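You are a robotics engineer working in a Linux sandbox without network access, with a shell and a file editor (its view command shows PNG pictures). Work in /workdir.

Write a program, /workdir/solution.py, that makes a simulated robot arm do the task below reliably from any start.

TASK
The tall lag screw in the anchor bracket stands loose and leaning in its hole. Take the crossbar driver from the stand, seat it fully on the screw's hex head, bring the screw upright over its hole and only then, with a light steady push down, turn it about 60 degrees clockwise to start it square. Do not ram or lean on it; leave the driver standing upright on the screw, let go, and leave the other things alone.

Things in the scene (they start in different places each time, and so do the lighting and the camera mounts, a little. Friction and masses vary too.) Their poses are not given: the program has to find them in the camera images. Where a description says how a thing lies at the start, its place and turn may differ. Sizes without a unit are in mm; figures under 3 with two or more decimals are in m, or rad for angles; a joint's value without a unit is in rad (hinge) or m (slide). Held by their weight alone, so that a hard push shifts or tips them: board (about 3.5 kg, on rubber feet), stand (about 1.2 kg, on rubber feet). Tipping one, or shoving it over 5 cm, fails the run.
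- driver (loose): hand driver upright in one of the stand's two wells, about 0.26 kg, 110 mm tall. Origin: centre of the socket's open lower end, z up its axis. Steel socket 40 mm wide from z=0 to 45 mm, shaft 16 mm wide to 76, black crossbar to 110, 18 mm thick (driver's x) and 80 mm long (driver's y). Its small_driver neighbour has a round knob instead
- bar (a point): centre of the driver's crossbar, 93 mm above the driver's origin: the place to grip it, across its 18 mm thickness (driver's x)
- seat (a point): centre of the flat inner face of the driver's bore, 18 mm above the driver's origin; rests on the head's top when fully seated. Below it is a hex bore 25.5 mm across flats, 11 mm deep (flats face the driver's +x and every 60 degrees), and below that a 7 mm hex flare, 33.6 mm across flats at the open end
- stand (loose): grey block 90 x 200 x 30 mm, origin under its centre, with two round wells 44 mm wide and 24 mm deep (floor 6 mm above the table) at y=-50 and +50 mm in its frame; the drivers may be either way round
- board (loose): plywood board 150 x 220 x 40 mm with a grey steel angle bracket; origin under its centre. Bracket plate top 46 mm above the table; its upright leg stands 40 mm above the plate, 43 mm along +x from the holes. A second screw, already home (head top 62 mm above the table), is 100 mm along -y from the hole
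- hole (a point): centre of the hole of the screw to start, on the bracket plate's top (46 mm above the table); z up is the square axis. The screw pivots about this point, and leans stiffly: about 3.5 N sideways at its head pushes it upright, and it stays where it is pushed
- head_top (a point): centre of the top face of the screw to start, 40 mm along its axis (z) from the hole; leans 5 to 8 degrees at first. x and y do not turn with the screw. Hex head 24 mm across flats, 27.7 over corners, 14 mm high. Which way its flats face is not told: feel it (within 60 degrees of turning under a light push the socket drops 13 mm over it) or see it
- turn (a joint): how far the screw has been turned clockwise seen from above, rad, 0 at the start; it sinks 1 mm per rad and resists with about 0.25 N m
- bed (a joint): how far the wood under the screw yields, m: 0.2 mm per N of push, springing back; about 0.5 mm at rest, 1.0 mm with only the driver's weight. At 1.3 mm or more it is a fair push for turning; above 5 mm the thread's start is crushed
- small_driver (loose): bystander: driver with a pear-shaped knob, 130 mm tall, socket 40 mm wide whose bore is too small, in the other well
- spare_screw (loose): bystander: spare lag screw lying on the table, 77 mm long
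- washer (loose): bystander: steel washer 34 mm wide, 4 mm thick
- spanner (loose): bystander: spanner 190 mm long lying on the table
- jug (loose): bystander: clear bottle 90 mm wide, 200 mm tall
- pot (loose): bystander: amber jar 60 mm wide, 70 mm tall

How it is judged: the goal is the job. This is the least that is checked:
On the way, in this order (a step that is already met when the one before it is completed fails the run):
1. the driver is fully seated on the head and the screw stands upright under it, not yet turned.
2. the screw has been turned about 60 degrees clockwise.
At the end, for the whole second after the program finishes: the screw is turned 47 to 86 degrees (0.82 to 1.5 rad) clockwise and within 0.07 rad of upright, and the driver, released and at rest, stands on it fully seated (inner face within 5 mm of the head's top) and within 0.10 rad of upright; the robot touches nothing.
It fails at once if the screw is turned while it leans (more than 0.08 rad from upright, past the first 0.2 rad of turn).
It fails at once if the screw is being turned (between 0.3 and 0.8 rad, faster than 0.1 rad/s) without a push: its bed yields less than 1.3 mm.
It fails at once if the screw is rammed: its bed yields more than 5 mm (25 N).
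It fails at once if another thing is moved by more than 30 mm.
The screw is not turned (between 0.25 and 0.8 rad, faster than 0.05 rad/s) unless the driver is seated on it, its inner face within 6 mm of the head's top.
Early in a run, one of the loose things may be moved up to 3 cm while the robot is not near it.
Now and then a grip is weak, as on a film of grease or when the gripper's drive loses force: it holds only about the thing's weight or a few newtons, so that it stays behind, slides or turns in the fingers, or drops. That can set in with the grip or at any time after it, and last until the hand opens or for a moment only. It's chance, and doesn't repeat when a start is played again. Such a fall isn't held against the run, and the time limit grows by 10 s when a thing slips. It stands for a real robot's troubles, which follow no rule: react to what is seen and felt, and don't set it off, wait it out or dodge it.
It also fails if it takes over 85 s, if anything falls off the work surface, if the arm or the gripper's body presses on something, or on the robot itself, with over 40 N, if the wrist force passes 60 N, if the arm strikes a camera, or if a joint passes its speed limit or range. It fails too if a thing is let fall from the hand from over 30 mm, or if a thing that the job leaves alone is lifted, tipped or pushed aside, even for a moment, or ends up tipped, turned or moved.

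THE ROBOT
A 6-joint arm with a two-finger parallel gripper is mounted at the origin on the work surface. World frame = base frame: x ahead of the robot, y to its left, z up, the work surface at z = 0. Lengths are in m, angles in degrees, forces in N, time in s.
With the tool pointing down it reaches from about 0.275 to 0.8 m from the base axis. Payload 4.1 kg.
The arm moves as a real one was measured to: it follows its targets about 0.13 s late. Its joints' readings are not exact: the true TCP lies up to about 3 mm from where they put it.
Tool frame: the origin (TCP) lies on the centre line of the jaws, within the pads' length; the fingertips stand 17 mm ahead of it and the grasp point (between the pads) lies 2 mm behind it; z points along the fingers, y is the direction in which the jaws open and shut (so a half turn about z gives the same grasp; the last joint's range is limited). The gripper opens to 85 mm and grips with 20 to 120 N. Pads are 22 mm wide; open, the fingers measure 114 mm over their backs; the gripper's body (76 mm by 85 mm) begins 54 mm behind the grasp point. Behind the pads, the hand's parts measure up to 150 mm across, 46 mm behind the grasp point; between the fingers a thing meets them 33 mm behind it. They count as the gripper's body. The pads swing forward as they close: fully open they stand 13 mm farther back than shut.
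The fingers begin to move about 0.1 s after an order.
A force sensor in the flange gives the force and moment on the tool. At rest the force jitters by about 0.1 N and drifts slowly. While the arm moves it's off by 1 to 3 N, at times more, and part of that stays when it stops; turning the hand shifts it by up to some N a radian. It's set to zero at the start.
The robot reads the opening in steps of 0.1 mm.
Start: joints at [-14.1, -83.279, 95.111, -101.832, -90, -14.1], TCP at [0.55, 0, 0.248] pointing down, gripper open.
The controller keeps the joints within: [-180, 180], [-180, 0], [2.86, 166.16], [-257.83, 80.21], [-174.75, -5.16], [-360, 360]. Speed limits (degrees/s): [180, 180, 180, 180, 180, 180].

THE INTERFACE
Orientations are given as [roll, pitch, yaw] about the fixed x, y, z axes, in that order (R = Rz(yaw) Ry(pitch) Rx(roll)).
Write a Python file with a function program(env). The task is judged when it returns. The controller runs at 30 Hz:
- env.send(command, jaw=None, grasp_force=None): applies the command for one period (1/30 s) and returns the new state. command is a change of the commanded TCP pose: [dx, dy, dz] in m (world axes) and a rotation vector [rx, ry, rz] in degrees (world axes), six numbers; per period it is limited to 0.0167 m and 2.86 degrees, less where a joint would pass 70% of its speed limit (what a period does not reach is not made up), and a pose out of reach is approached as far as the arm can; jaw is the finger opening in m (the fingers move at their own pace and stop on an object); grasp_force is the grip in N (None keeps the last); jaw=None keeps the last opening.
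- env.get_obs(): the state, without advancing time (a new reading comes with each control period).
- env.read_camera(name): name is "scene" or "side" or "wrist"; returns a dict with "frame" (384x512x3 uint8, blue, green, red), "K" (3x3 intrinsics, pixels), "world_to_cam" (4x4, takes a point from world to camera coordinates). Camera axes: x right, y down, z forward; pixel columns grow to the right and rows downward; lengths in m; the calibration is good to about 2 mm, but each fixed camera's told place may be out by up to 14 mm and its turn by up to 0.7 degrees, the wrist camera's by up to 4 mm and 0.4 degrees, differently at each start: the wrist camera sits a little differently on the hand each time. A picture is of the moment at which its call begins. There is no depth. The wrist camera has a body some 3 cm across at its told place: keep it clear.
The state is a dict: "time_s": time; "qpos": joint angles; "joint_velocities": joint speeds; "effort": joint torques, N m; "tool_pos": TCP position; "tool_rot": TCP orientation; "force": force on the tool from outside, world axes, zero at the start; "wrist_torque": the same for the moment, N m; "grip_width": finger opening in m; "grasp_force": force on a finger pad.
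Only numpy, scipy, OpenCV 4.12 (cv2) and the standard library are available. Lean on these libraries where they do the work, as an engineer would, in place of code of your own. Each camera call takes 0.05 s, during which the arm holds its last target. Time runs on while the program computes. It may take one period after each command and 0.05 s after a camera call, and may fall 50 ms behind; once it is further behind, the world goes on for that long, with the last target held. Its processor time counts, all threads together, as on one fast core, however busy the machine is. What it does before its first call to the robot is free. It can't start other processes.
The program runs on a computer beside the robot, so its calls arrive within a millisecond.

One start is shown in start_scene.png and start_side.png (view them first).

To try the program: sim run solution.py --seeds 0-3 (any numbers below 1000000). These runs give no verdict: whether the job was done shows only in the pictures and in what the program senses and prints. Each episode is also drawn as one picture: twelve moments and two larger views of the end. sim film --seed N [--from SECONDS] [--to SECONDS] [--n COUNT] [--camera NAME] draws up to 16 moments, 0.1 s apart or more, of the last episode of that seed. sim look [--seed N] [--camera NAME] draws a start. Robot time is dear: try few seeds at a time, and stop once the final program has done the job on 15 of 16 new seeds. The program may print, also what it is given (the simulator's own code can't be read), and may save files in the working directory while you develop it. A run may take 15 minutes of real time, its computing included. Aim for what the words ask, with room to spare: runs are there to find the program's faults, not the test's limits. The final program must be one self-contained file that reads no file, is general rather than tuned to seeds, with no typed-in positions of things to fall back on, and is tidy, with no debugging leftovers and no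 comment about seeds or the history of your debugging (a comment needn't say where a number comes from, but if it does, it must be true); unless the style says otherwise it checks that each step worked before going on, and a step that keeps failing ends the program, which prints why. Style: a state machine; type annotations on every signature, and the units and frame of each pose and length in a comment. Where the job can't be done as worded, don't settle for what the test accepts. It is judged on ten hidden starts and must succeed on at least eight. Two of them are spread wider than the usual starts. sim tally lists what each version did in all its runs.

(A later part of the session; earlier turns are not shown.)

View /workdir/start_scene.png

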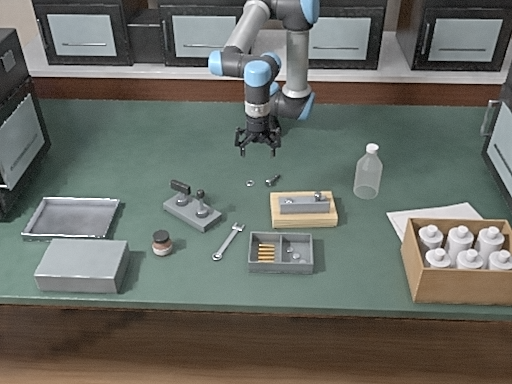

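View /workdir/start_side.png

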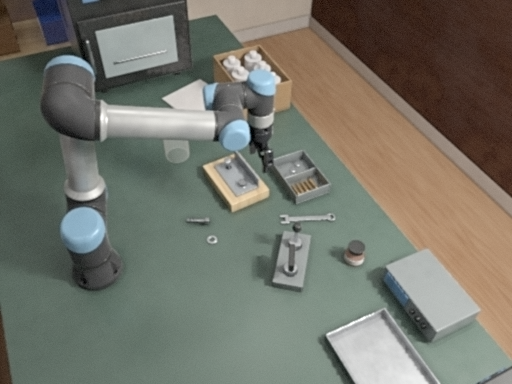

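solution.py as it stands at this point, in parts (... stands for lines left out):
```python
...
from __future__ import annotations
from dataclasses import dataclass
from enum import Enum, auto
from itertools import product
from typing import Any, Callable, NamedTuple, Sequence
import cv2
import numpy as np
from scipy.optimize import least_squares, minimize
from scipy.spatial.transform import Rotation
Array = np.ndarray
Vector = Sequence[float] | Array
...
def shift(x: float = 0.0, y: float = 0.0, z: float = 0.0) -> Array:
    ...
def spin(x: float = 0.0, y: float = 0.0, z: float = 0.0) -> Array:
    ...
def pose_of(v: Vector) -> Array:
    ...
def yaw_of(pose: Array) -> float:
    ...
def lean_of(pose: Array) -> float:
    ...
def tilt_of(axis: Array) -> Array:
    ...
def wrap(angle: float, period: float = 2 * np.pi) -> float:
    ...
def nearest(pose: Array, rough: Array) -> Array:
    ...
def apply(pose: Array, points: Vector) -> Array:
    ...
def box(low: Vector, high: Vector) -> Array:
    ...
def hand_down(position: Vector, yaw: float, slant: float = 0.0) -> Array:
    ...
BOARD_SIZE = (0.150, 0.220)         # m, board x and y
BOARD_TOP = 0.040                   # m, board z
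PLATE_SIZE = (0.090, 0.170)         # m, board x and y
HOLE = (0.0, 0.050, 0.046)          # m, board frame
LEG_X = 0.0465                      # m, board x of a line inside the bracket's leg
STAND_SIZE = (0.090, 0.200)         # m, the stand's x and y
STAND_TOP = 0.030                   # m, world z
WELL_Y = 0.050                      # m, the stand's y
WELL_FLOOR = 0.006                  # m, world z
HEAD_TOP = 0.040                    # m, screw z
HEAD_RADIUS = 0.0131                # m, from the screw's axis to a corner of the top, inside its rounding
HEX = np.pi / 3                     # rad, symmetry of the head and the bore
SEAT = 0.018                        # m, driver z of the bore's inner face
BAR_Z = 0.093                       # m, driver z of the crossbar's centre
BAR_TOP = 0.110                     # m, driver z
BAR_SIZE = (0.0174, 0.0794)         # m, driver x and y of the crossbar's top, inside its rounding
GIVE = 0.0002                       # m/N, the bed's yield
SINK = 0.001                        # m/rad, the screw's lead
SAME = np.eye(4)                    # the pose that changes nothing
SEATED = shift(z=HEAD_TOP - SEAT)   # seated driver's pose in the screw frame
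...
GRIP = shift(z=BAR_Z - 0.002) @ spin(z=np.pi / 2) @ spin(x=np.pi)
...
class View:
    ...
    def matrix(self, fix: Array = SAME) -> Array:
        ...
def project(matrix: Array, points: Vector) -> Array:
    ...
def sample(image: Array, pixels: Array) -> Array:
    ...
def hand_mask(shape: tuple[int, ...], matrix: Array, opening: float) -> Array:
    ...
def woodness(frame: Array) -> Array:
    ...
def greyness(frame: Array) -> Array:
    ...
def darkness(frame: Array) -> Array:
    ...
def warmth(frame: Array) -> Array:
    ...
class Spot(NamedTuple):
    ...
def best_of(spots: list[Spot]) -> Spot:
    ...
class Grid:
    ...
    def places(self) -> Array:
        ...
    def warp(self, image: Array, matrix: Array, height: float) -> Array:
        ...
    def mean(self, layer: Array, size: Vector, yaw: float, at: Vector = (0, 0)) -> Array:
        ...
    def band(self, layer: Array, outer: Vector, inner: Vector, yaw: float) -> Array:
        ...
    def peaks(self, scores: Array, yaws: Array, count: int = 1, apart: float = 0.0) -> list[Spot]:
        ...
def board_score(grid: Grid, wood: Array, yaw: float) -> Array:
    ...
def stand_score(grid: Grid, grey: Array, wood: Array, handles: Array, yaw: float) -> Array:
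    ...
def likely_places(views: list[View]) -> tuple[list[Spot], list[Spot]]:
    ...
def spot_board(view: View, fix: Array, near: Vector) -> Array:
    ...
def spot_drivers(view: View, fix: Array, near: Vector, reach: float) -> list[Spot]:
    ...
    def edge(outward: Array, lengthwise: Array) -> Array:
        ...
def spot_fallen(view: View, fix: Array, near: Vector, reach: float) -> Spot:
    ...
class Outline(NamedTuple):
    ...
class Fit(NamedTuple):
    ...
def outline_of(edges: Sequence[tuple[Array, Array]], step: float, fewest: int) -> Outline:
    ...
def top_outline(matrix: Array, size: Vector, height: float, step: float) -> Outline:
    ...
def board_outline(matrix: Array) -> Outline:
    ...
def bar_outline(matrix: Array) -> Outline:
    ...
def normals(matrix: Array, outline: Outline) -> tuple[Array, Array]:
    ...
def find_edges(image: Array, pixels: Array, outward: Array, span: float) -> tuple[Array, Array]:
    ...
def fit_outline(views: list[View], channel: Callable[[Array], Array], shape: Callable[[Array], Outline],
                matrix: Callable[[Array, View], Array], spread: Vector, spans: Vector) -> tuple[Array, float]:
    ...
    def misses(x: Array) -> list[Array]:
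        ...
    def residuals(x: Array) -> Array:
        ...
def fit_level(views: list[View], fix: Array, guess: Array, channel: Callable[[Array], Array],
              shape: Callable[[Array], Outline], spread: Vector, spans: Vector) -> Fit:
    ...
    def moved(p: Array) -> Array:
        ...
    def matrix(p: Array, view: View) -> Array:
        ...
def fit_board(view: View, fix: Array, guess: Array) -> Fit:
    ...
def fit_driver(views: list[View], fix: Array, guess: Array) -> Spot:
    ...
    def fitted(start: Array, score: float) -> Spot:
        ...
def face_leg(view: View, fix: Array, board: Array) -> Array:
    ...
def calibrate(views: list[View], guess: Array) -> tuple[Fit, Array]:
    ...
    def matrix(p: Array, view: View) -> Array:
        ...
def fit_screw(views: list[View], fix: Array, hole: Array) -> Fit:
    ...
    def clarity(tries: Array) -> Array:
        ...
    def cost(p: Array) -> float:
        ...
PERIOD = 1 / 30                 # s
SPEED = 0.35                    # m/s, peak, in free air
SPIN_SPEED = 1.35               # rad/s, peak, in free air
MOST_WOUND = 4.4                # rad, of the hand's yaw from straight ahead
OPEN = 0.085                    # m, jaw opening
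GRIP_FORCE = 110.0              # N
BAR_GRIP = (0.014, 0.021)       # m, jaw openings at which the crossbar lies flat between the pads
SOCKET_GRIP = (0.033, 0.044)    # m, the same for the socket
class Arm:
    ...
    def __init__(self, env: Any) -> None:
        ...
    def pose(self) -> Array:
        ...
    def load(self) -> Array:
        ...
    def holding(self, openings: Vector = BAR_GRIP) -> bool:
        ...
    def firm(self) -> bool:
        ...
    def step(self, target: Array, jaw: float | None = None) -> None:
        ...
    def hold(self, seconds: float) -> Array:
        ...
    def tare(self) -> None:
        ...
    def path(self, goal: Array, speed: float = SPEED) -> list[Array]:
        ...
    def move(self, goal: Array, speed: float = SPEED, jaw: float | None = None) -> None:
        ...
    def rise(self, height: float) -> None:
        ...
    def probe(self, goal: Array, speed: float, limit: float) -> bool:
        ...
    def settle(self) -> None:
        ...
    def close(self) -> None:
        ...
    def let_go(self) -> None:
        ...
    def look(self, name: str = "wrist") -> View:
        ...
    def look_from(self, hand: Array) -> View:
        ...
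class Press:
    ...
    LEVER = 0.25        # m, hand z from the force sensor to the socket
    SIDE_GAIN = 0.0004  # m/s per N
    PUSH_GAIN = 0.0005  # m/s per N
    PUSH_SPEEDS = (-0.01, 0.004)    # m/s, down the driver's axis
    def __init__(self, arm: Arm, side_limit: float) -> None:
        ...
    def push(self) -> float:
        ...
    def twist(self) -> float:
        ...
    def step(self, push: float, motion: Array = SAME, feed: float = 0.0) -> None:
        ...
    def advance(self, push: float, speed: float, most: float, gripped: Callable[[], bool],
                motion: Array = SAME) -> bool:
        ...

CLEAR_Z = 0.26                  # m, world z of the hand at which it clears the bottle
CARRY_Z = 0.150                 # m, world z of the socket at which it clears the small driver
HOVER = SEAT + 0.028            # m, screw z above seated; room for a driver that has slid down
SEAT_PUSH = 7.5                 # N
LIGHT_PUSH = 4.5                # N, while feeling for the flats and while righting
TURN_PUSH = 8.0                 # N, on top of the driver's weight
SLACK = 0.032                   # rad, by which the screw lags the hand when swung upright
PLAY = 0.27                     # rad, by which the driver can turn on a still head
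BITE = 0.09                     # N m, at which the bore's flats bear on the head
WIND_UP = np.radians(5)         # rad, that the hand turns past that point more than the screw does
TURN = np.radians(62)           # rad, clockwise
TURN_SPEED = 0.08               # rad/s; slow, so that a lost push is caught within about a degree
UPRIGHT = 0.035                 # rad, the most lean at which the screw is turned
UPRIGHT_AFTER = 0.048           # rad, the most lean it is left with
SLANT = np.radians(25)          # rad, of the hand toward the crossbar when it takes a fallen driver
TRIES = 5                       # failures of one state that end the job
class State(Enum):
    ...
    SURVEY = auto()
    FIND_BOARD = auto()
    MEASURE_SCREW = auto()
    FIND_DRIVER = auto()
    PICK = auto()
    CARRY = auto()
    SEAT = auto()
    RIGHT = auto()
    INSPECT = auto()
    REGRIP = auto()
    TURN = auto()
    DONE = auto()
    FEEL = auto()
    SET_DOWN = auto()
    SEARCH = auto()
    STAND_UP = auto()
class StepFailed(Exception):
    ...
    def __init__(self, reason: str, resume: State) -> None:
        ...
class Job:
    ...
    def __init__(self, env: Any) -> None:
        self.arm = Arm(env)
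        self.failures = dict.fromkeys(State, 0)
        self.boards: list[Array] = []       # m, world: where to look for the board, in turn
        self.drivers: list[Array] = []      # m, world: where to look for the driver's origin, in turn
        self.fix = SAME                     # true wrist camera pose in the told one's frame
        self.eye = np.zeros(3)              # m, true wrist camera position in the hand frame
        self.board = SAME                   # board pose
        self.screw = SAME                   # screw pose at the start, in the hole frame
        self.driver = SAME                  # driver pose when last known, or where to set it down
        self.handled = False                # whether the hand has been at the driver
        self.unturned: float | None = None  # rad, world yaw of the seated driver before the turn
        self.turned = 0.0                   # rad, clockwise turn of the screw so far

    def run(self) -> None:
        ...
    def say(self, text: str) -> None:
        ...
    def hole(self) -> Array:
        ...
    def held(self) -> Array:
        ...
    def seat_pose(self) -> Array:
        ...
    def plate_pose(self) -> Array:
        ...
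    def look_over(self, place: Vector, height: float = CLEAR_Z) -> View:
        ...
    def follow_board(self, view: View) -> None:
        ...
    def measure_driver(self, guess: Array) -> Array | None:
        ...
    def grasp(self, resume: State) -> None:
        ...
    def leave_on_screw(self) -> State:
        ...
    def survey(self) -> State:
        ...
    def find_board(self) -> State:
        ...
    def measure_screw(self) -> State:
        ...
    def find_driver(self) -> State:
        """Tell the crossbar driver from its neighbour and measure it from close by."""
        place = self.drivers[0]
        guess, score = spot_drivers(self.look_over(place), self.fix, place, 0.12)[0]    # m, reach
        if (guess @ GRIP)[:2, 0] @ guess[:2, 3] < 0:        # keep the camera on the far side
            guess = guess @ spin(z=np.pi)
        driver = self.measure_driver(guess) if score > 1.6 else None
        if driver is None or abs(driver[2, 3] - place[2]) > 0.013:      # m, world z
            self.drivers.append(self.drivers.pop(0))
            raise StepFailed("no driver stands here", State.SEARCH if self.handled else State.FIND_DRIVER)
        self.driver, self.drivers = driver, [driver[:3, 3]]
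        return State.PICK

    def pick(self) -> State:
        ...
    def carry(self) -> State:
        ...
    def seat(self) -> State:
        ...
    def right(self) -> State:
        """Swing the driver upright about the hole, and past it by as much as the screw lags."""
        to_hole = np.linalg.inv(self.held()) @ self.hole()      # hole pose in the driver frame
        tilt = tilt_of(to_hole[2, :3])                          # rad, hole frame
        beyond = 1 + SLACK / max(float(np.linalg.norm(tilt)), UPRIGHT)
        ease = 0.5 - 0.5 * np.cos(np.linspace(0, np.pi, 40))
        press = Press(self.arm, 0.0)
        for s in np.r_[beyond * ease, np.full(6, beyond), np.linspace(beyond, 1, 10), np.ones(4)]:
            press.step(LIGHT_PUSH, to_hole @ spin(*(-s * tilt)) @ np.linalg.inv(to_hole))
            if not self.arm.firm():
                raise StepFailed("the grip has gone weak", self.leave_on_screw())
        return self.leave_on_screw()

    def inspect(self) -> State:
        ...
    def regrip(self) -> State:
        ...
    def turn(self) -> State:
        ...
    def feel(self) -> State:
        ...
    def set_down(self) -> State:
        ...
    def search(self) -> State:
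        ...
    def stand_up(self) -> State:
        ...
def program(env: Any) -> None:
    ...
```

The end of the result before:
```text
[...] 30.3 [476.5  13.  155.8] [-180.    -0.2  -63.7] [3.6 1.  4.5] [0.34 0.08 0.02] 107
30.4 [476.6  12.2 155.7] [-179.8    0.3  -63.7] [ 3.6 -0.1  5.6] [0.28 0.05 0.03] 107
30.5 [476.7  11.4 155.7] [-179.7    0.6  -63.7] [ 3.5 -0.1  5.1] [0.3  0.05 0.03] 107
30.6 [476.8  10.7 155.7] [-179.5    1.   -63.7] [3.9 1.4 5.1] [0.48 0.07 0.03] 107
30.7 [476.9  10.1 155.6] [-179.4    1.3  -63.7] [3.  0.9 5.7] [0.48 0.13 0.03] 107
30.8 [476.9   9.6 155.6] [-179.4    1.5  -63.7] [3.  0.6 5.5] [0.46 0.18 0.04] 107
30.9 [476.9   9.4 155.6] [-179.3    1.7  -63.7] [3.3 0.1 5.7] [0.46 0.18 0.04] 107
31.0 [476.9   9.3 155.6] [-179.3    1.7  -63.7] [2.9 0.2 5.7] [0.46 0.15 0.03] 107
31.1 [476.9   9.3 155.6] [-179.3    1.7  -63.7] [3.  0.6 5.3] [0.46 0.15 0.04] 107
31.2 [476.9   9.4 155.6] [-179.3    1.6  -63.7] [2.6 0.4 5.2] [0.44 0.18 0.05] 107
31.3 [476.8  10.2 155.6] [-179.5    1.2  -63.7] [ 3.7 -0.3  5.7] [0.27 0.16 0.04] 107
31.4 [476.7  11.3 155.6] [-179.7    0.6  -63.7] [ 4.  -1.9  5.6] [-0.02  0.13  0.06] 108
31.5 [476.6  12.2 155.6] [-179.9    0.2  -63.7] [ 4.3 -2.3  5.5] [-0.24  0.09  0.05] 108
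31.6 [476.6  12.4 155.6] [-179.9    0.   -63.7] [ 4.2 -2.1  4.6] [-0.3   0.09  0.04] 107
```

```bash
cd /workdir; python3 - <<'E'
s=open('solution.py').read()
def rep(a,b):
    global s
    assert s.count(a)==1,a
    s=s.replace(a,b)
rep("SLACK = 0.032                   # rad, by which the screw lags the hand when swung upright","SLACKS = (0.032, 0.046, 0.06)   # rad, past upright, of each swing in turn: the screw lags the hand")
rep("beyond = 1 + SLACK / max(","slack = SLACKS[min(self.swings, len(SLACKS) - 1)]\n        beyond = 1 + slack / max(")
rep('''                raise StepFailed("the grip has gone weak", self.leave_on_screw())
        return self.leave_on_screw()
''','''                raise StepFailed("the grip has gone weak", self.leave_on_screw())
        self.swings += 1
        return self.leave_on_screw()
''')
rep("        self.unturned: float","        self.swings = 0                     # completed swings to upright\n        self.unturned: float")
rep("if score > 1.6 else","if score > 1.3 else")
rep("TRIES = 5 ","TRIES = 6 ")
open('solution.py','w').write(s)
E
md5sum solution.py; sim run solution.py --seeds 300 | grep -v drawn; sim run solution.py --seeds 400-415 | grep -v drawn
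```

```text
7fe72fafdc460ceaff9b390a499bfcf8  solution.py
seed 300: ran (59.17 s, 2.08 s of it while the program computed)
  peaks (forces smoothed over 0.04 s; joint_speed as a share of its limit): {'wrist_N': 9.09, 'joint_speed': 0.66}
  printed:
      8.0 s  the screw leans 8.0 degrees
     27.5 s  seated, leaning 2.5 degrees, turned 0 degrees
     27.5 s  INSPECT failed: the screw still leans
     34.3 s  seated, leaning 1.3 degrees, turned 0 degrees
     57.5 s  seated, leaning 1.2 degrees, turned 62 degrees
     57.5 s  done
1 run
seed 400: ran (68.08 s, 2.33 s of it while the program computed)
  peaks (forces smoothed over 0.04 s; joint_speed as a share of its limit): {'wrist_N': 8.42, 'joint_speed': 0.46}
  printed:
      8.7 s  the screw leans 6.4 degrees
     25.9 s  SEAT failed: the socket stops short
     36.4 s  seated, leaning 2.8 degrees, turned 0 degrees
     36.4 s  INSPECT failed: the screw still leans
     43.2 s  seated, leaning 0.9 degrees, turned 0 degrees
     66.4 s  seated, leaning 1.1 degrees, turned 62 degrees
     66.4 s  done
seed 401: ran (68.45 s, 2.65 s of it while the program computed)
  peaks (forces smoothed over 0.04 s; joint_speed as a share of its limit): {'wrist_N': 8.65, 'joint_speed': 0.47}
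  printed:
      8.3 s  the screw leans 6.1 degrees
     21.3 s  CARRY failed: the grip has gone weak
     44.0 s  seated, leaning 0.3 degrees, turned 0 degrees
     66.8 s  seated, leaning 0.7 degrees, turned 62 degrees
     66.8 s  done
seed 402: ran (52.07 s, 1.88 s of it while the program computed)
  peaks (forces smoothed over 0.04 s; joint_speed as a share of its limit): {'wrist_N': 8.09, 'joint_speed': 0.62}
  printed:
      8.1 s  the screw leans 6.6 degrees
     27.6 s  seated, leaning 1.4 degrees, turned 0 degrees
     50.4 s  seated, leaning 1.0 degrees, turned 62 degrees
     50.4 s  done
seed 403: ran (51.85 s, 1.9 s of it while the program computed)
  peaks (forces smoothed over 0.04 s; joint_speed as a share of its limit): {'wrist_N': 8.95, 'joint_speed': 0.62}
  printed:
      8.3 s  the screw leans 5.0 degrees
     27.3 s  seated, leaning 0.4 degrees, turned 0 degrees
     50.2 s  seated, leaning 0.4 degrees, turned 62 degrees
     50.2 s  done
seed 404: ran (52.86 s, 2.04 s of it while the program computed)
  peaks (forces smoothed over 0.04 s; joint_speed as a share of its limit): {'wrist_N': 8.1, 'joint_speed': 0.54}
  printed:
      7.9 s  the screw leans 5.9 degrees
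     27.9 s  seated, leaning 0.6 degrees, turned 0 degrees
     51.2 s  seated, leaning 0.8 degrees, turned 62 degrees
     51.2 s  done
seed 405: ran (61.24 s, 2.39 s of it while the program computed)
  peaks (forces smoothed over 0.04 s; joint_speed as a share of its limit): {'wrist_N': 8.7, 'joint_speed': 0.5}
  printed:
      8.6 s  the screw leans 7.6 degrees
     29.1 s  seated, leaning 2.3 degrees, turned 0 degrees
     29.1 s  INSPECT failed: the screw still leans
     35.9 s  seated, leaning 0.6 degrees, turned 0 degrees
     59.6 s  seated, leaning 1.0 degrees, turned 62 degrees
     59.6 s  done
seed 406: ran (54.08 s, 2.09 s of it while the program computed)
  peaks (forces smoothed over 0.04 s; joint_speed as a share of its limit): {'wrist_N': 8.96, 'joint_speed': 0.63}
  printed:
      8.2 s  the screw leans 5.7 degrees
     29.0 s  seated, leaning 1.7 degrees, turned 0 degrees
     52.4 s  seated, leaning 1.7 degrees, turned 62 degrees
     52.4 s  done
seed 407: ran (52.5 s, 1.95 s of it while the program computed)
  peaks (forces smoothed over 0.04 s; joint_speed as a share of its limit): {'wrist_N': 8.8, 'joint_speed': 0.6}
  printed:
      8.3 s  the screw leans 5.2 degrees
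     27.4 s  seated, leaning 1.5 degrees, turned 0 degrees
     50.8 s  seated, leaning 1.7 degrees, turned 62 degrees
     50.8 s  done
seed 408: ran (53.58 s, 1.87 s of it while the program computed)
  peaks (forces smoothed over 0.04 s; joint_speed as a share of its limit): {'wrist_N': 8.19, 'joint_speed': 0.51}
  printed:
      8.5 s  the screw leans 5.8 degrees
     28.6 s  seated, leaning 1.0 degrees, turned 0 degrees
     51.9 s  seated, leaning 1.1 degrees, turned 62 degrees
     51.9 s  done
seed 409: ran (52.43 s, 2.05 s of it while the program computed)
  peaks (forces smoothed over 0.04 s; joint_speed as a share of its limit): {'wrist_N': 8.51, 'joint_speed': 0.64}
  printed:
      8.3 s  the screw leans 6.1 degrees
     27.6 s  seated, leaning 1.7 degrees, turned 0 degrees
     50.8 s  seated, leaning 1.9 degrees, turned 62 degrees
     50.8 s  done
seed 410: ran (52.71 s, 1.86 s of it while the program computed)
  peaks (forces smoothed over 0.04 s; joint_speed as a share of its limit): {'wrist_N': 9.58, 'joint_speed': 0.58}
  printed:
      7.9 s  the screw leans 5.4 degrees
     27.7 s  seated, leaning 1.9 degrees, turned 0 degrees
     51.0 s  seated, leaning 1.4 degrees, turned 62 degrees
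     51.0 s  done
seed 411: ran (53.09 s, 1.88 s of it while the program computed)
  peaks (forces smoothed over 0.04 s; joint_speed as a share of its limit): {'wrist_N': 8.05, 'joint_speed': 0.56}
  printed:
      8.3 s  the screw leans 5.9 degrees
     28.6 s  seated, leaning 0.6 degrees, turned 0 degrees
     51.4 s  seated, leaning 1.0 degrees, turned 62 degrees
     51.4 s  done
seed 412: ran (54.27 s, 2.08 s of it while the program computed)
  peaks (forces smoothed over 0.04 s; joint_speed as a share of its limit): {'wrist_N': 8.81, 'joint_speed': 0.48}
  printed:
      8.3 s  the screw leans 6.3 degrees
     29.0 s  seated, leaning 1.6 degrees, turned 0 degrees
     52.6 s  seated, leaning 1.6 degrees, turned 62 degrees
     52.6 s  done
seed 413: ran (53.13 s, 1.92 s of it while the program computed)
  peaks (forces smoothed over 0.04 s; joint_speed as a share of its limit): {'wrist_N': 8.27, 'joint_speed': 0.51}
  printed:
      8.2 s  the screw leans 6.3 degrees
     28.6 s  seated, leaning 0.3 degrees, turned 0 degrees
     51.5 s  seated, leaning 0.6 degrees, turned 62 degrees
     51.5 s  done
seed 414: ran (69.7 s, 2.83 s of it while the program computed)
  peaks (forces smoothed over 0.04 s; joint_speed as a share of its limit): {'wrist_N': 8.59, 'joint_speed': 0.47}
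  printed:
      8.6 s  the screw leans 7.3 degrees
     22.4 s  CARRY failed: the grip has gone weak
     45.1 s  seated, leaning 0.4 degrees, turned 0 degrees
     68.0 s  seated, leaning 0.6 degrees, turned 62 degrees
     68.0 s  done
seed 415: ran (54.68 s, 2.1 s of it while the program computed)
  peaks (forces smoothed over 0.04 s; joint_speed as a share of its limit): {'wrist_N': 8.35, 'joint_speed': 0.51}
  printed:
      8.8 s  the screw leans 7.9 degrees
     30.2 s  seated, leaning 1.9 degrees, turned 0 degrees
     53.0 s  seated, leaning 2.0 degrees, turned 62 degrees
     53.0 s  done
16 run
```

```bash
cd /workdir; python3 -c "
import cv2,glob,numpy as np
im=[]
for s in range(400,416):
    f=cv2.imread(sorted(glob.glob(f'pics/film_*_{s}.png'))[-1])[675:]; f=cv2.resize(f,(533,200),interpolation=cv2.INTER_AREA); cv2.putText(f,str(s),(5,190),0,.6,(0,255,255),2); im.append(f)
cv2.imwrite('a.png',np.vstack([np.hstack(im[i:i+4]) for i in range(0,16,4)]))"; cp $(ls pics/film_*_401.png|tail -1) b.png; sim tally | tail -8; rm -f p1.py p2.py; rm -rf __pycache__; grep -nE "seed|dbg|open\(|pickle" solution.py; md5sum solution.py; sed -n '/^class Job/,/def turn/p' solution.py
```

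View /workdir/a.png

View /workdir/b.png

```text
version 19, dev/run_weak1.py: 1 runs, on seeds 25; peak wrist force 8 N, highest fall 0 mm, largest shift of a thing to be left alone 0 mm
version 20, solution.py: 4 runs, on seeds 100-103; peak wrist force 9 N, highest fall 0 mm, largest shift of a thing to be left alone 0 mm
version 21, solution.py: 16 runs, on seeds 200-215; peak wrist force 9 N, highest fall 0 mm, largest shift of a thing to be left alone 0 mm
version 22, dev/run_pick.py: 2 runs, on seeds 206-207; peak wrist force 4 N, highest fall 0 mm, largest shift of a thing to be left alone 0 mm
version 23, dev/run_v.py: 2 runs, on seeds 210,215; peak wrist force 9 N, highest fall 0 mm, largest shift of a thing to be left alone 0 mm
version 24, solution.py: 10 runs, on seeds 210,215,300-307; peak wrist force 9 N, highest fall 0 mm, largest shift of a thing to be left alone 0 mm
version 25, dev/run_v.py: 1 runs, on seeds 300; peak wrist force 9 N, highest fall 0 mm, largest shift of a thing to be left alone 0 mm
version 26, solution.py as it stands: 17 runs, on seeds 300,400-415; peak wrist force 10 N, highest fall 0 mm, largest shift of a thing to be left alone 0 mm
7fe72fafdc460ceaff9b390a499bfcf8  solution.py
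class Job:
    """The state machine: one method per state, which returns the next state."""

    def __init__(self, env: Any) -> None:
        self.arm = Arm(env)
        self.failures = dict.fromkeys(State, 0)
        self.boards: list[Array] = []       # m, world: where to look for the board, in turn
        self.drivers: list[Array] = []      # m, world: where to look for the driver's origin, in turn
        self.fix = SAME                     # true wrist camera pose in the told one's frame
        self.eye = np.zeros(3)              # m, true wrist camera position in the hand frame
        self.board = SAME                   # board pose
        self.screw = SAME                   # screw pose at the start, in the hole frame
        self.driver = SAME                  # driver pose when last known, or where to set it down
        self.handled = False                # whether the hand has been at the driver
        self.swings = 0                     # completed swings to upright
        self.unturned: float | None = None  # rad, world yaw of the seated driver before the turn
        self.turned = 0.0                   # rad, clockwise turn of the screw so far

    def run(self) -> None:
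        """Step through the states until the job is done or a step keeps failing."""
        state = State.SURVEY
        while state is not State.DONE:
            try:
                state = getattr(self, state.name.lower())()
            except StepFailed as failure:
                self.say(f"{state.name} failed: {failure}")
                self.failures[state] += 1
                if self.failures[state] >= TRIES:
                    self.say(f"giving up: {state.name} keeps failing")
                    return
                state = failure.resume
        self.say("done")

    # ------------------------------------------------------------------------ shared moves and checks

    def say(self, text: str) -> None:
        """Print a line with the time."""
        print(f"{self.arm.state['time_s']:5.1f} s  {text}")

    def hole(self) -> Array:
        """The hole's pose."""
        return self.board @ shift(*HOLE)

    def held(self) -> Array:
        """The held driver's commanded pose."""
        return self.arm.target @ np.linalg.inv(GRIP)

    def seat_pose(self) -> Array:
        """The driver's pose when seated on the leaning screw, at the yaw nearest its present one."""
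        seated = self.hole() @ self.screw @ SEATED
        return seated @ spin(z=HEX * round(wrap(yaw_of(self.held()) - yaw_of(seated)) / HEX))

    def plate_pose(self) -> Array:
        """The driver's pose, at its present yaw, when standing on the plate between the screws."""
        return self.board @ shift(z=HOLE[2]) @ spin(z=yaw_of(self.held()) - yaw_of(self.board))

    def look_over(self, place: Vector, height: float = CLEAR_Z) -> View:
        """A picture from a height above a place (m, world); each setback changes the side."""
        self.arm.rise(CLEAR_Z)
        yaw = (0.0, 0.9, -0.9)[sum(self.failures.values()) % 3]
        spot = np.asarray(place[:2]) - 0.04 * np.array([np.cos(yaw), np.sin(yaw)])     # m, world
        spot *= np.clip(np.linalg.norm(spot), 0.30, 0.74) / np.linalg.norm(spot)        # within reach
        return self.arm.look_from(hand_down([*spot, height], yaw))

    def follow_board(self, view: View) -> None:
        """Update the board's pose if a wrist picture from over it shows the hole moved over 2 mm."""
        if np.linalg.norm((self.arm.target - self.hole())[:2, 3]) > 0.12:       # m, world x and y
            return
        fit = fit_board(view, self.fix, self.board)
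        if fit.share < 0.8:
            fit = fit_board(view, self.fix, nearest(self.board, spot_board(view, self.fix, self.board[:3, 3])))
        if fit.share > 0.7 and np.linalg.norm((apply(fit.pose, HOLE) - apply(self.board, HOLE))[:2]) > 0.002:
            self.board = fit.pose

    def measure_driver(self, guess: Array) -> Array | None:
        """The pose of a driver standing near a guessed pose, from two pictures; ends above it."""
        over = apply(guess, [0, 0, BAR_TOP + 0.045])        # m, world: fingers clear of the crossbar
        above = hand_down(over, yaw_of(guess @ GRIP)) @ shift(y=-self.eye[1])
        views = [self.arm.look_from(above @ shift(x=-0.8 * self.eye[0])), self.arm.look_from(above)]
        self.follow_board(views[0])
        pose, score = fit_driver(views, self.fix, guess)
        return pose if score > 2.4 else None

    def grasp(self, resume: State) -> None:
        """Come down around the crossbar and close on it."""
        arm, self.handled = self.arm, True
        arm.move(self.driver @ shift(z=0.04) @ GRIP, jaw=0.05)      # m, driver z and opening
        if arm.probe(self.driver @ GRIP, 0.08, 6):
            arm.let_go()
            raise StepFailed("the fingers met something", resume)
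        arm.hold(0.1)
        arm.tare()
        arm.close()
        if not arm.firm():
            arm.let_go()
            raise StepFailed("no firm grip on the crossbar", resume)

    def leave_on_screw(self) -> State:
        """Let go of the driver, which should now stand on the screw."""
        self.driver = shift(*(self.hole() - self.held())[:3, 3]) @ self.held() @ SEATED
        self.arm.let_go()
        return State.INSPECT

    # ------------------------------------------------------------------------ the job's states

    def survey(self) -> State:
        """Find the board and the stand roughly with the fixed cameras."""
        boards, stands = likely_places([self.arm.look("scene"), self.arm.look("side")])
        self.boards = [boards[k].pose[:3, 3] for k in (0, 0, 1, 2)]
        self.drivers = [apply(stands[k].pose, [0, 0, WELL_FLOOR]) for k in (0, 0, 1, 2)]
        return State.FIND_BOARD

    def find_board(self) -> State:
        """Confirm the board from above and tell which end holds the tall screw."""
        view = self.look_over(self.boards[0])
        fit = fit_board(view, self.fix, spot_board(view, self.fix, self.boards[0]))
        if fit.share < 0.6:
            self.boards.append(self.boards.pop(0))
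            raise StepFailed("no board here", State.FIND_BOARD)
        self.board, self.boards = face_leg(view, self.fix, fit.pose), [fit.pose[:3, 3]]
        return State.MEASURE_SCREW

    def measure_screw(self) -> State:
        """Swing the camera around the screw: this gives its own mount, the hole and the head."""
        arm, high, low = self.arm, 0.225, 0.16      # m, world z of the hand
        self.follow_board(arm.look_from(hand_down([*self.hole()[:2, 3], high], 0.0)))
        views = [arm.look_from(hand_down([*self.hole()[:2, 3], low], yaw)) for yaw in (1.3, 0.0, -1.3)]
        self.follow_board(views[1])
        board, fix = calibrate(views, self.board)
        if board.share < 0.7 or np.linalg.norm(fix[:3, 3]) > 0.009:     # m, more than a mount is out
            raise StepFailed("the pictures of the board disagree", State.FIND_BOARD)
        self.board, self.fix = board.pose, fix
        self.eye = (np.linalg.inv(arm.pose()) @ views[-1].camera @ fix)[:3, 3]
        self.screw, clarity = fit_screw(views, fix, self.hole())
        if clarity < 0.35:
            raise StepFailed("the screw's head is not seen over the hole", State.FIND_BOARD)
        self.say(f"the screw leans {np.degrees(lean_of(self.screw)):.1f} degrees")
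        return State.FIND_DRIVER

    def find_driver(self) -> State:
        """Tell the crossbar driver from its neighbour and measure it from close by."""
        place = self.drivers[0]
        guess, score = spot_drivers(self.look_over(place), self.fix, place, 0.12)[0]    # m, reach
        if (guess @ GRIP)[:2, 0] @ guess[:2, 3] < 0:        # keep the camera on the far side
            guess = guess @ spin(z=np.pi)
        driver = self.measure_driver(guess) if score > 1.3 else None
        if driver is None or abs(driver[2, 3] - place[2]) > 0.013:      # m, world z
            self.drivers.append(self.drivers.pop(0))
            raise StepFailed("no driver stands here", State.SEARCH if self.handled else State.FIND_DRIVER)
        self.driver, self.drivers = driver, [driver[:3, 3]]
        return State.PICK

    def pick(self) -> State:
        """Take the driver, feel that its weight comes along, and lift it."""
        arm = self.arm
        self.grasp(State.FIND_DRIVER)
        arm.move(shift(z=0.012) @ arm.target, 0.08)         # m, world z
        arm.hold(0.1)
        if arm.hold(0.15)[2] > -1.0 or not arm.firm():
            raise StepFailed("the driver does not come along", State.SET_DOWN)
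        for pose in arm.path(shift(z=CARRY_Z - self.held()[2, 3]) @ arm.target):
            arm.step(pose)
            if not arm.firm():
                raise StepFailed("the grip has gone weak", State.SET_DOWN)
        return State.CARRY

    def carry(self) -> State:
        """Bring the driver over the screw, on its axis."""
        arm, firm = self.arm, True
        hover = self.seat_pose() @ shift(z=HOVER)
        for pose in arm.path(shift(*hover[:2, 3], CARRY_Z) @ spin(z=yaw_of(hover)) @ GRIP, 0.4):
            arm.step(pose)
            firm &= arm.firm()
            if arm.state["grip_width"] < BAR_GRIP[0]:
                self.driver = self.held()
                raise StepFailed("the driver has fallen", State.SEARCH)
        if not firm:
            self.driver = self.plate_pose()
            raise StepFailed("the grip has gone weak", State.SET_DOWN)
        self.follow_board(arm.look_from(hover @ GRIP))
        return State.SEAT

    def seat(self) -> State:
        """Lower the socket over the head until it rests there with a light push."""
        arm = self.arm
        hover = self.seat_pose() @ shift(z=HOVER)
        if not np.allclose(hover, self.held(), atol=0.001):     # the board has moved
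            arm.move(hover @ GRIP, 0.1)
            arm.hold(0.2)
        arm.tare()
        press = Press(arm, 0.004)
        if not press.advance(SEAT_PUSH, 0.015, HOVER + 0.010, arm.holding):
            raise StepFailed("the driver slides in the fingers", self.leave_on_screw())
        arm.hold(0.2)
        if press.depth < HOVER - 0.001:                         # m, screw z
            raise StepFailed("the socket stops short", State.FEEL)
        return State.RIGHT

    def right(self) -> State:
        """Swing the driver upright about the hole, and past it by as much as the screw lags."""
        to_hole = np.linalg.inv(self.held()) @ self.hole()      # hole pose in the driver frame
        tilt = tilt_of(to_hole[2, :3])                          # rad, hole frame
        slack = SLACKS[min(self.swings, len(SLACKS) - 1)]
        beyond = 1 + slack / max(float(np.linalg.norm(tilt)), UPRIGHT)
        ease = 0.5 - 0.5 * np.cos(np.linspace(0, np.pi, 40))
        press = Press(self.arm, 0.0)
        for s in np.r_[beyond * ease, np.full(6, beyond), np.linspace(beyond, 1, 10), np.ones(4)]:
            press.step(LIGHT_PUSH, to_hole @ spin(*(-s * tilt)) @ np.linalg.inv(to_hole))
            if not self.arm.firm():
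                raise StepFailed("the grip has gone weak", self.leave_on_screw())
        self.swings += 1
        return self.leave_on_screw()

    def inspect(self) -> State:
        """Look at the free driver: it stands along the screw, so it shows seating, lean and turn."""
        driver = self.measure_driver(self.driver)
        if driver is None:
            raise StepFailed("the driver is not seen on the screw", State.SEARCH)
        hole = self.hole()
        top = apply(np.linalg.inv(hole) @ driver, [0, 0, BAR_TOP])      # m, hole frame
        origin = float(np.linalg.norm(top)) - BAR_TOP                   # m, screw z of the driver
        gap = origin - SEATED[2, 3] + SINK * self.turned                # m, screw z above seated
        axis = spin(*tilt_of(top))                                      # the screw's tilt, hole frame
        if not -0.012 < gap < 0.022 or lean_of(axis) > 0.25:
            raise StepFailed("the driver does not stand on the screw", State.SEARCH)
        self.driver = hole @ axis @ spin(z=yaw_of(driver) - yaw_of(hole)) @ shift(z=origin)
        if gap > 0.003:
            self.grasp(State.INSPECT)
            raise StepFailed(f"the driver stands {gap * 1000:.0f} mm high on the head", State.FEEL)
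        if self.unturned is None:
            self.unturned = yaw_of(driver)
        seen = wrap(self.unturned - yaw_of(driver))
        self.turned = float(np.clip(self.turned, seen - PLAY, seen + PLAY))
        self.say(f"seated, leaning {np.degrees(lean_of(axis)):.1f} degrees, "
                 f"turned {np.degrees(self.turned):.0f} degrees")
        finished = self.turned > 0.9 * TURN
        if lean_of(axis) > (UPRIGHT_AFTER if finished else UPRIGHT):
            raise StepFailed("the screw still leans", State.REGRIP)
        return State.DONE if finished else State.REGRIP

    def regrip(self) -> State:
        """Take hold of the driver as it stands on the screw."""
        self.grasp(State.INSPECT)
        return State.RIGHT if lean_of(np.linalg.inv(self.hole()) @ self.driver) > UPRIGHT else State.TURN

    def turn(self) -> State:
```

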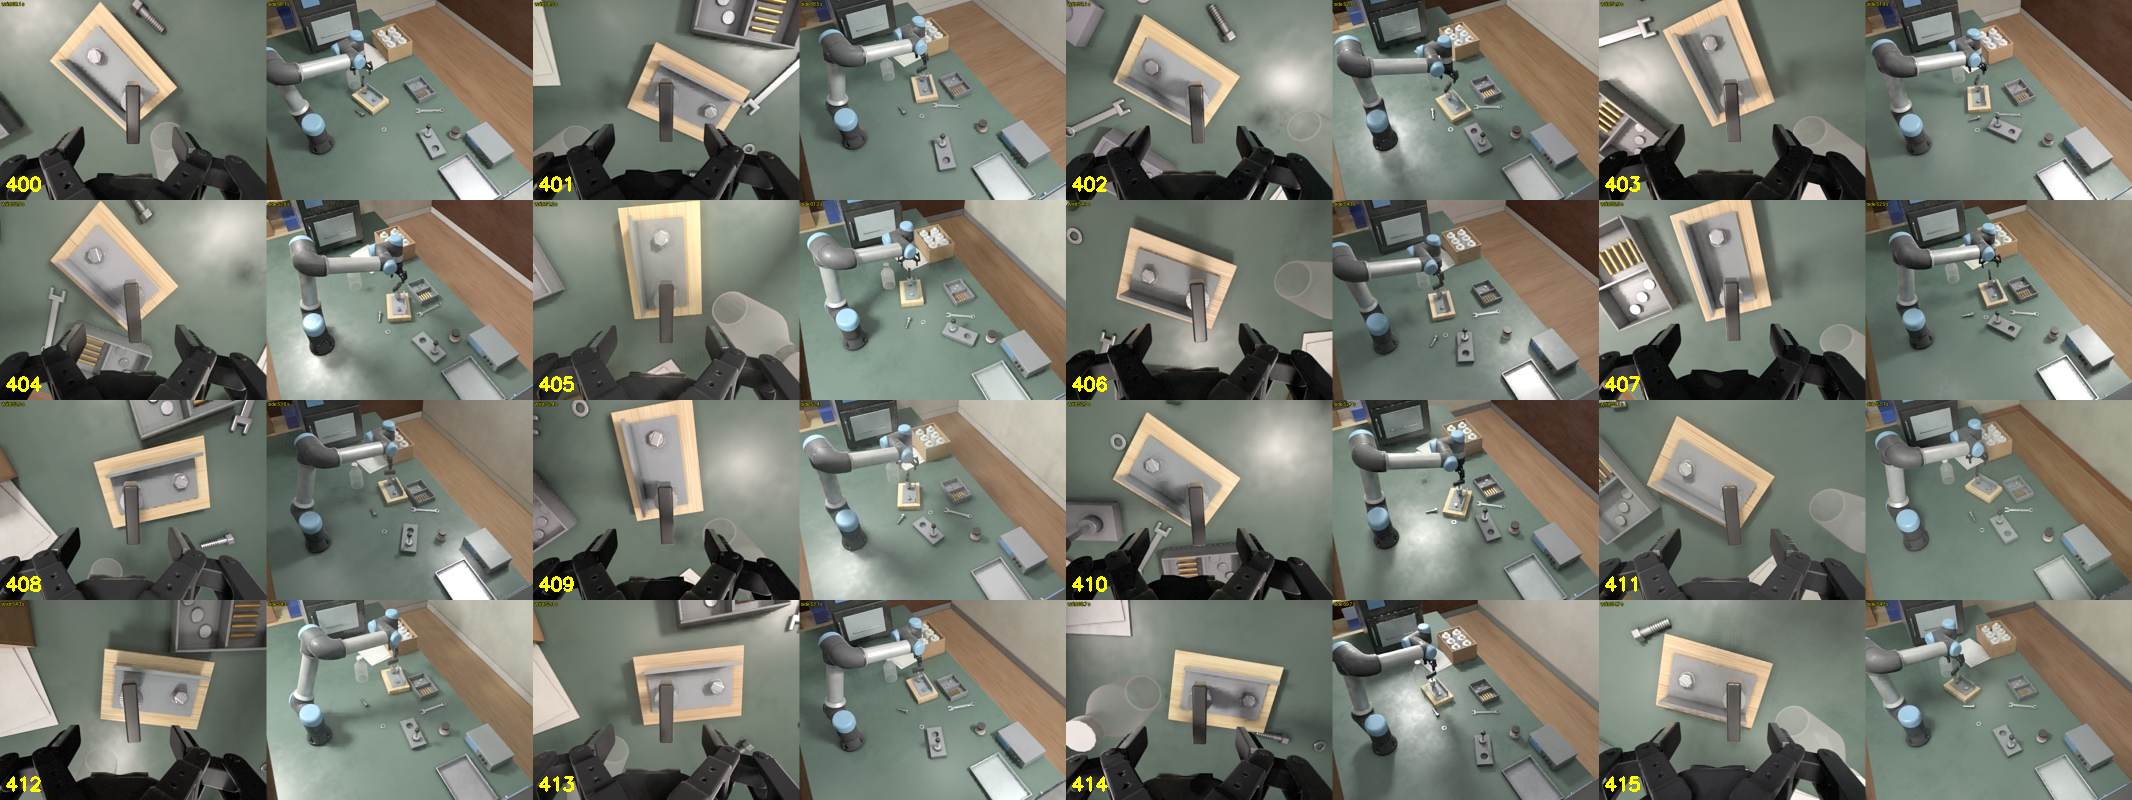

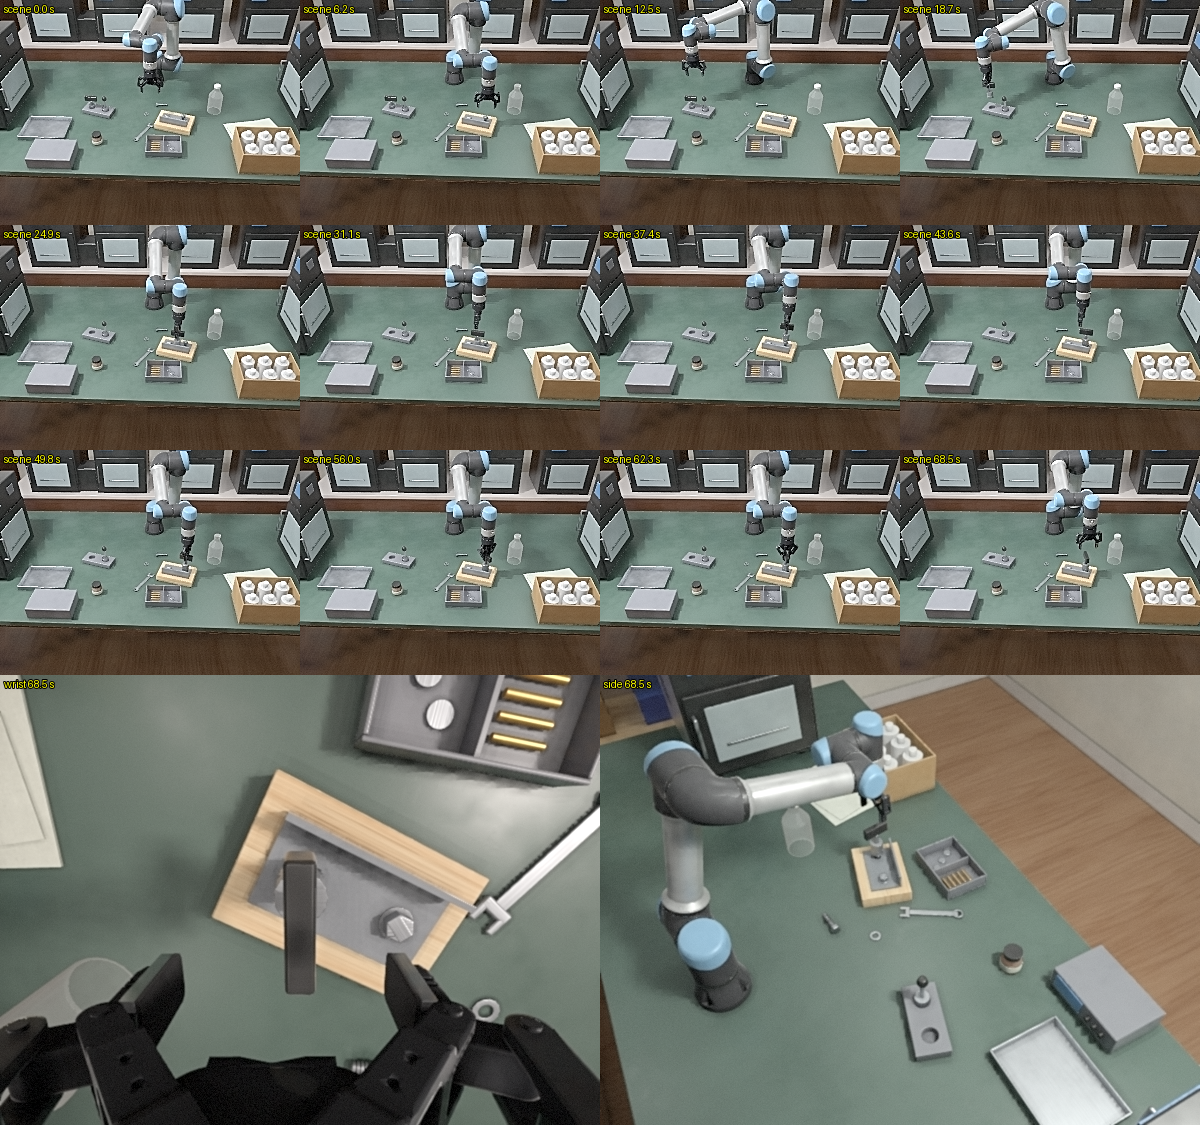

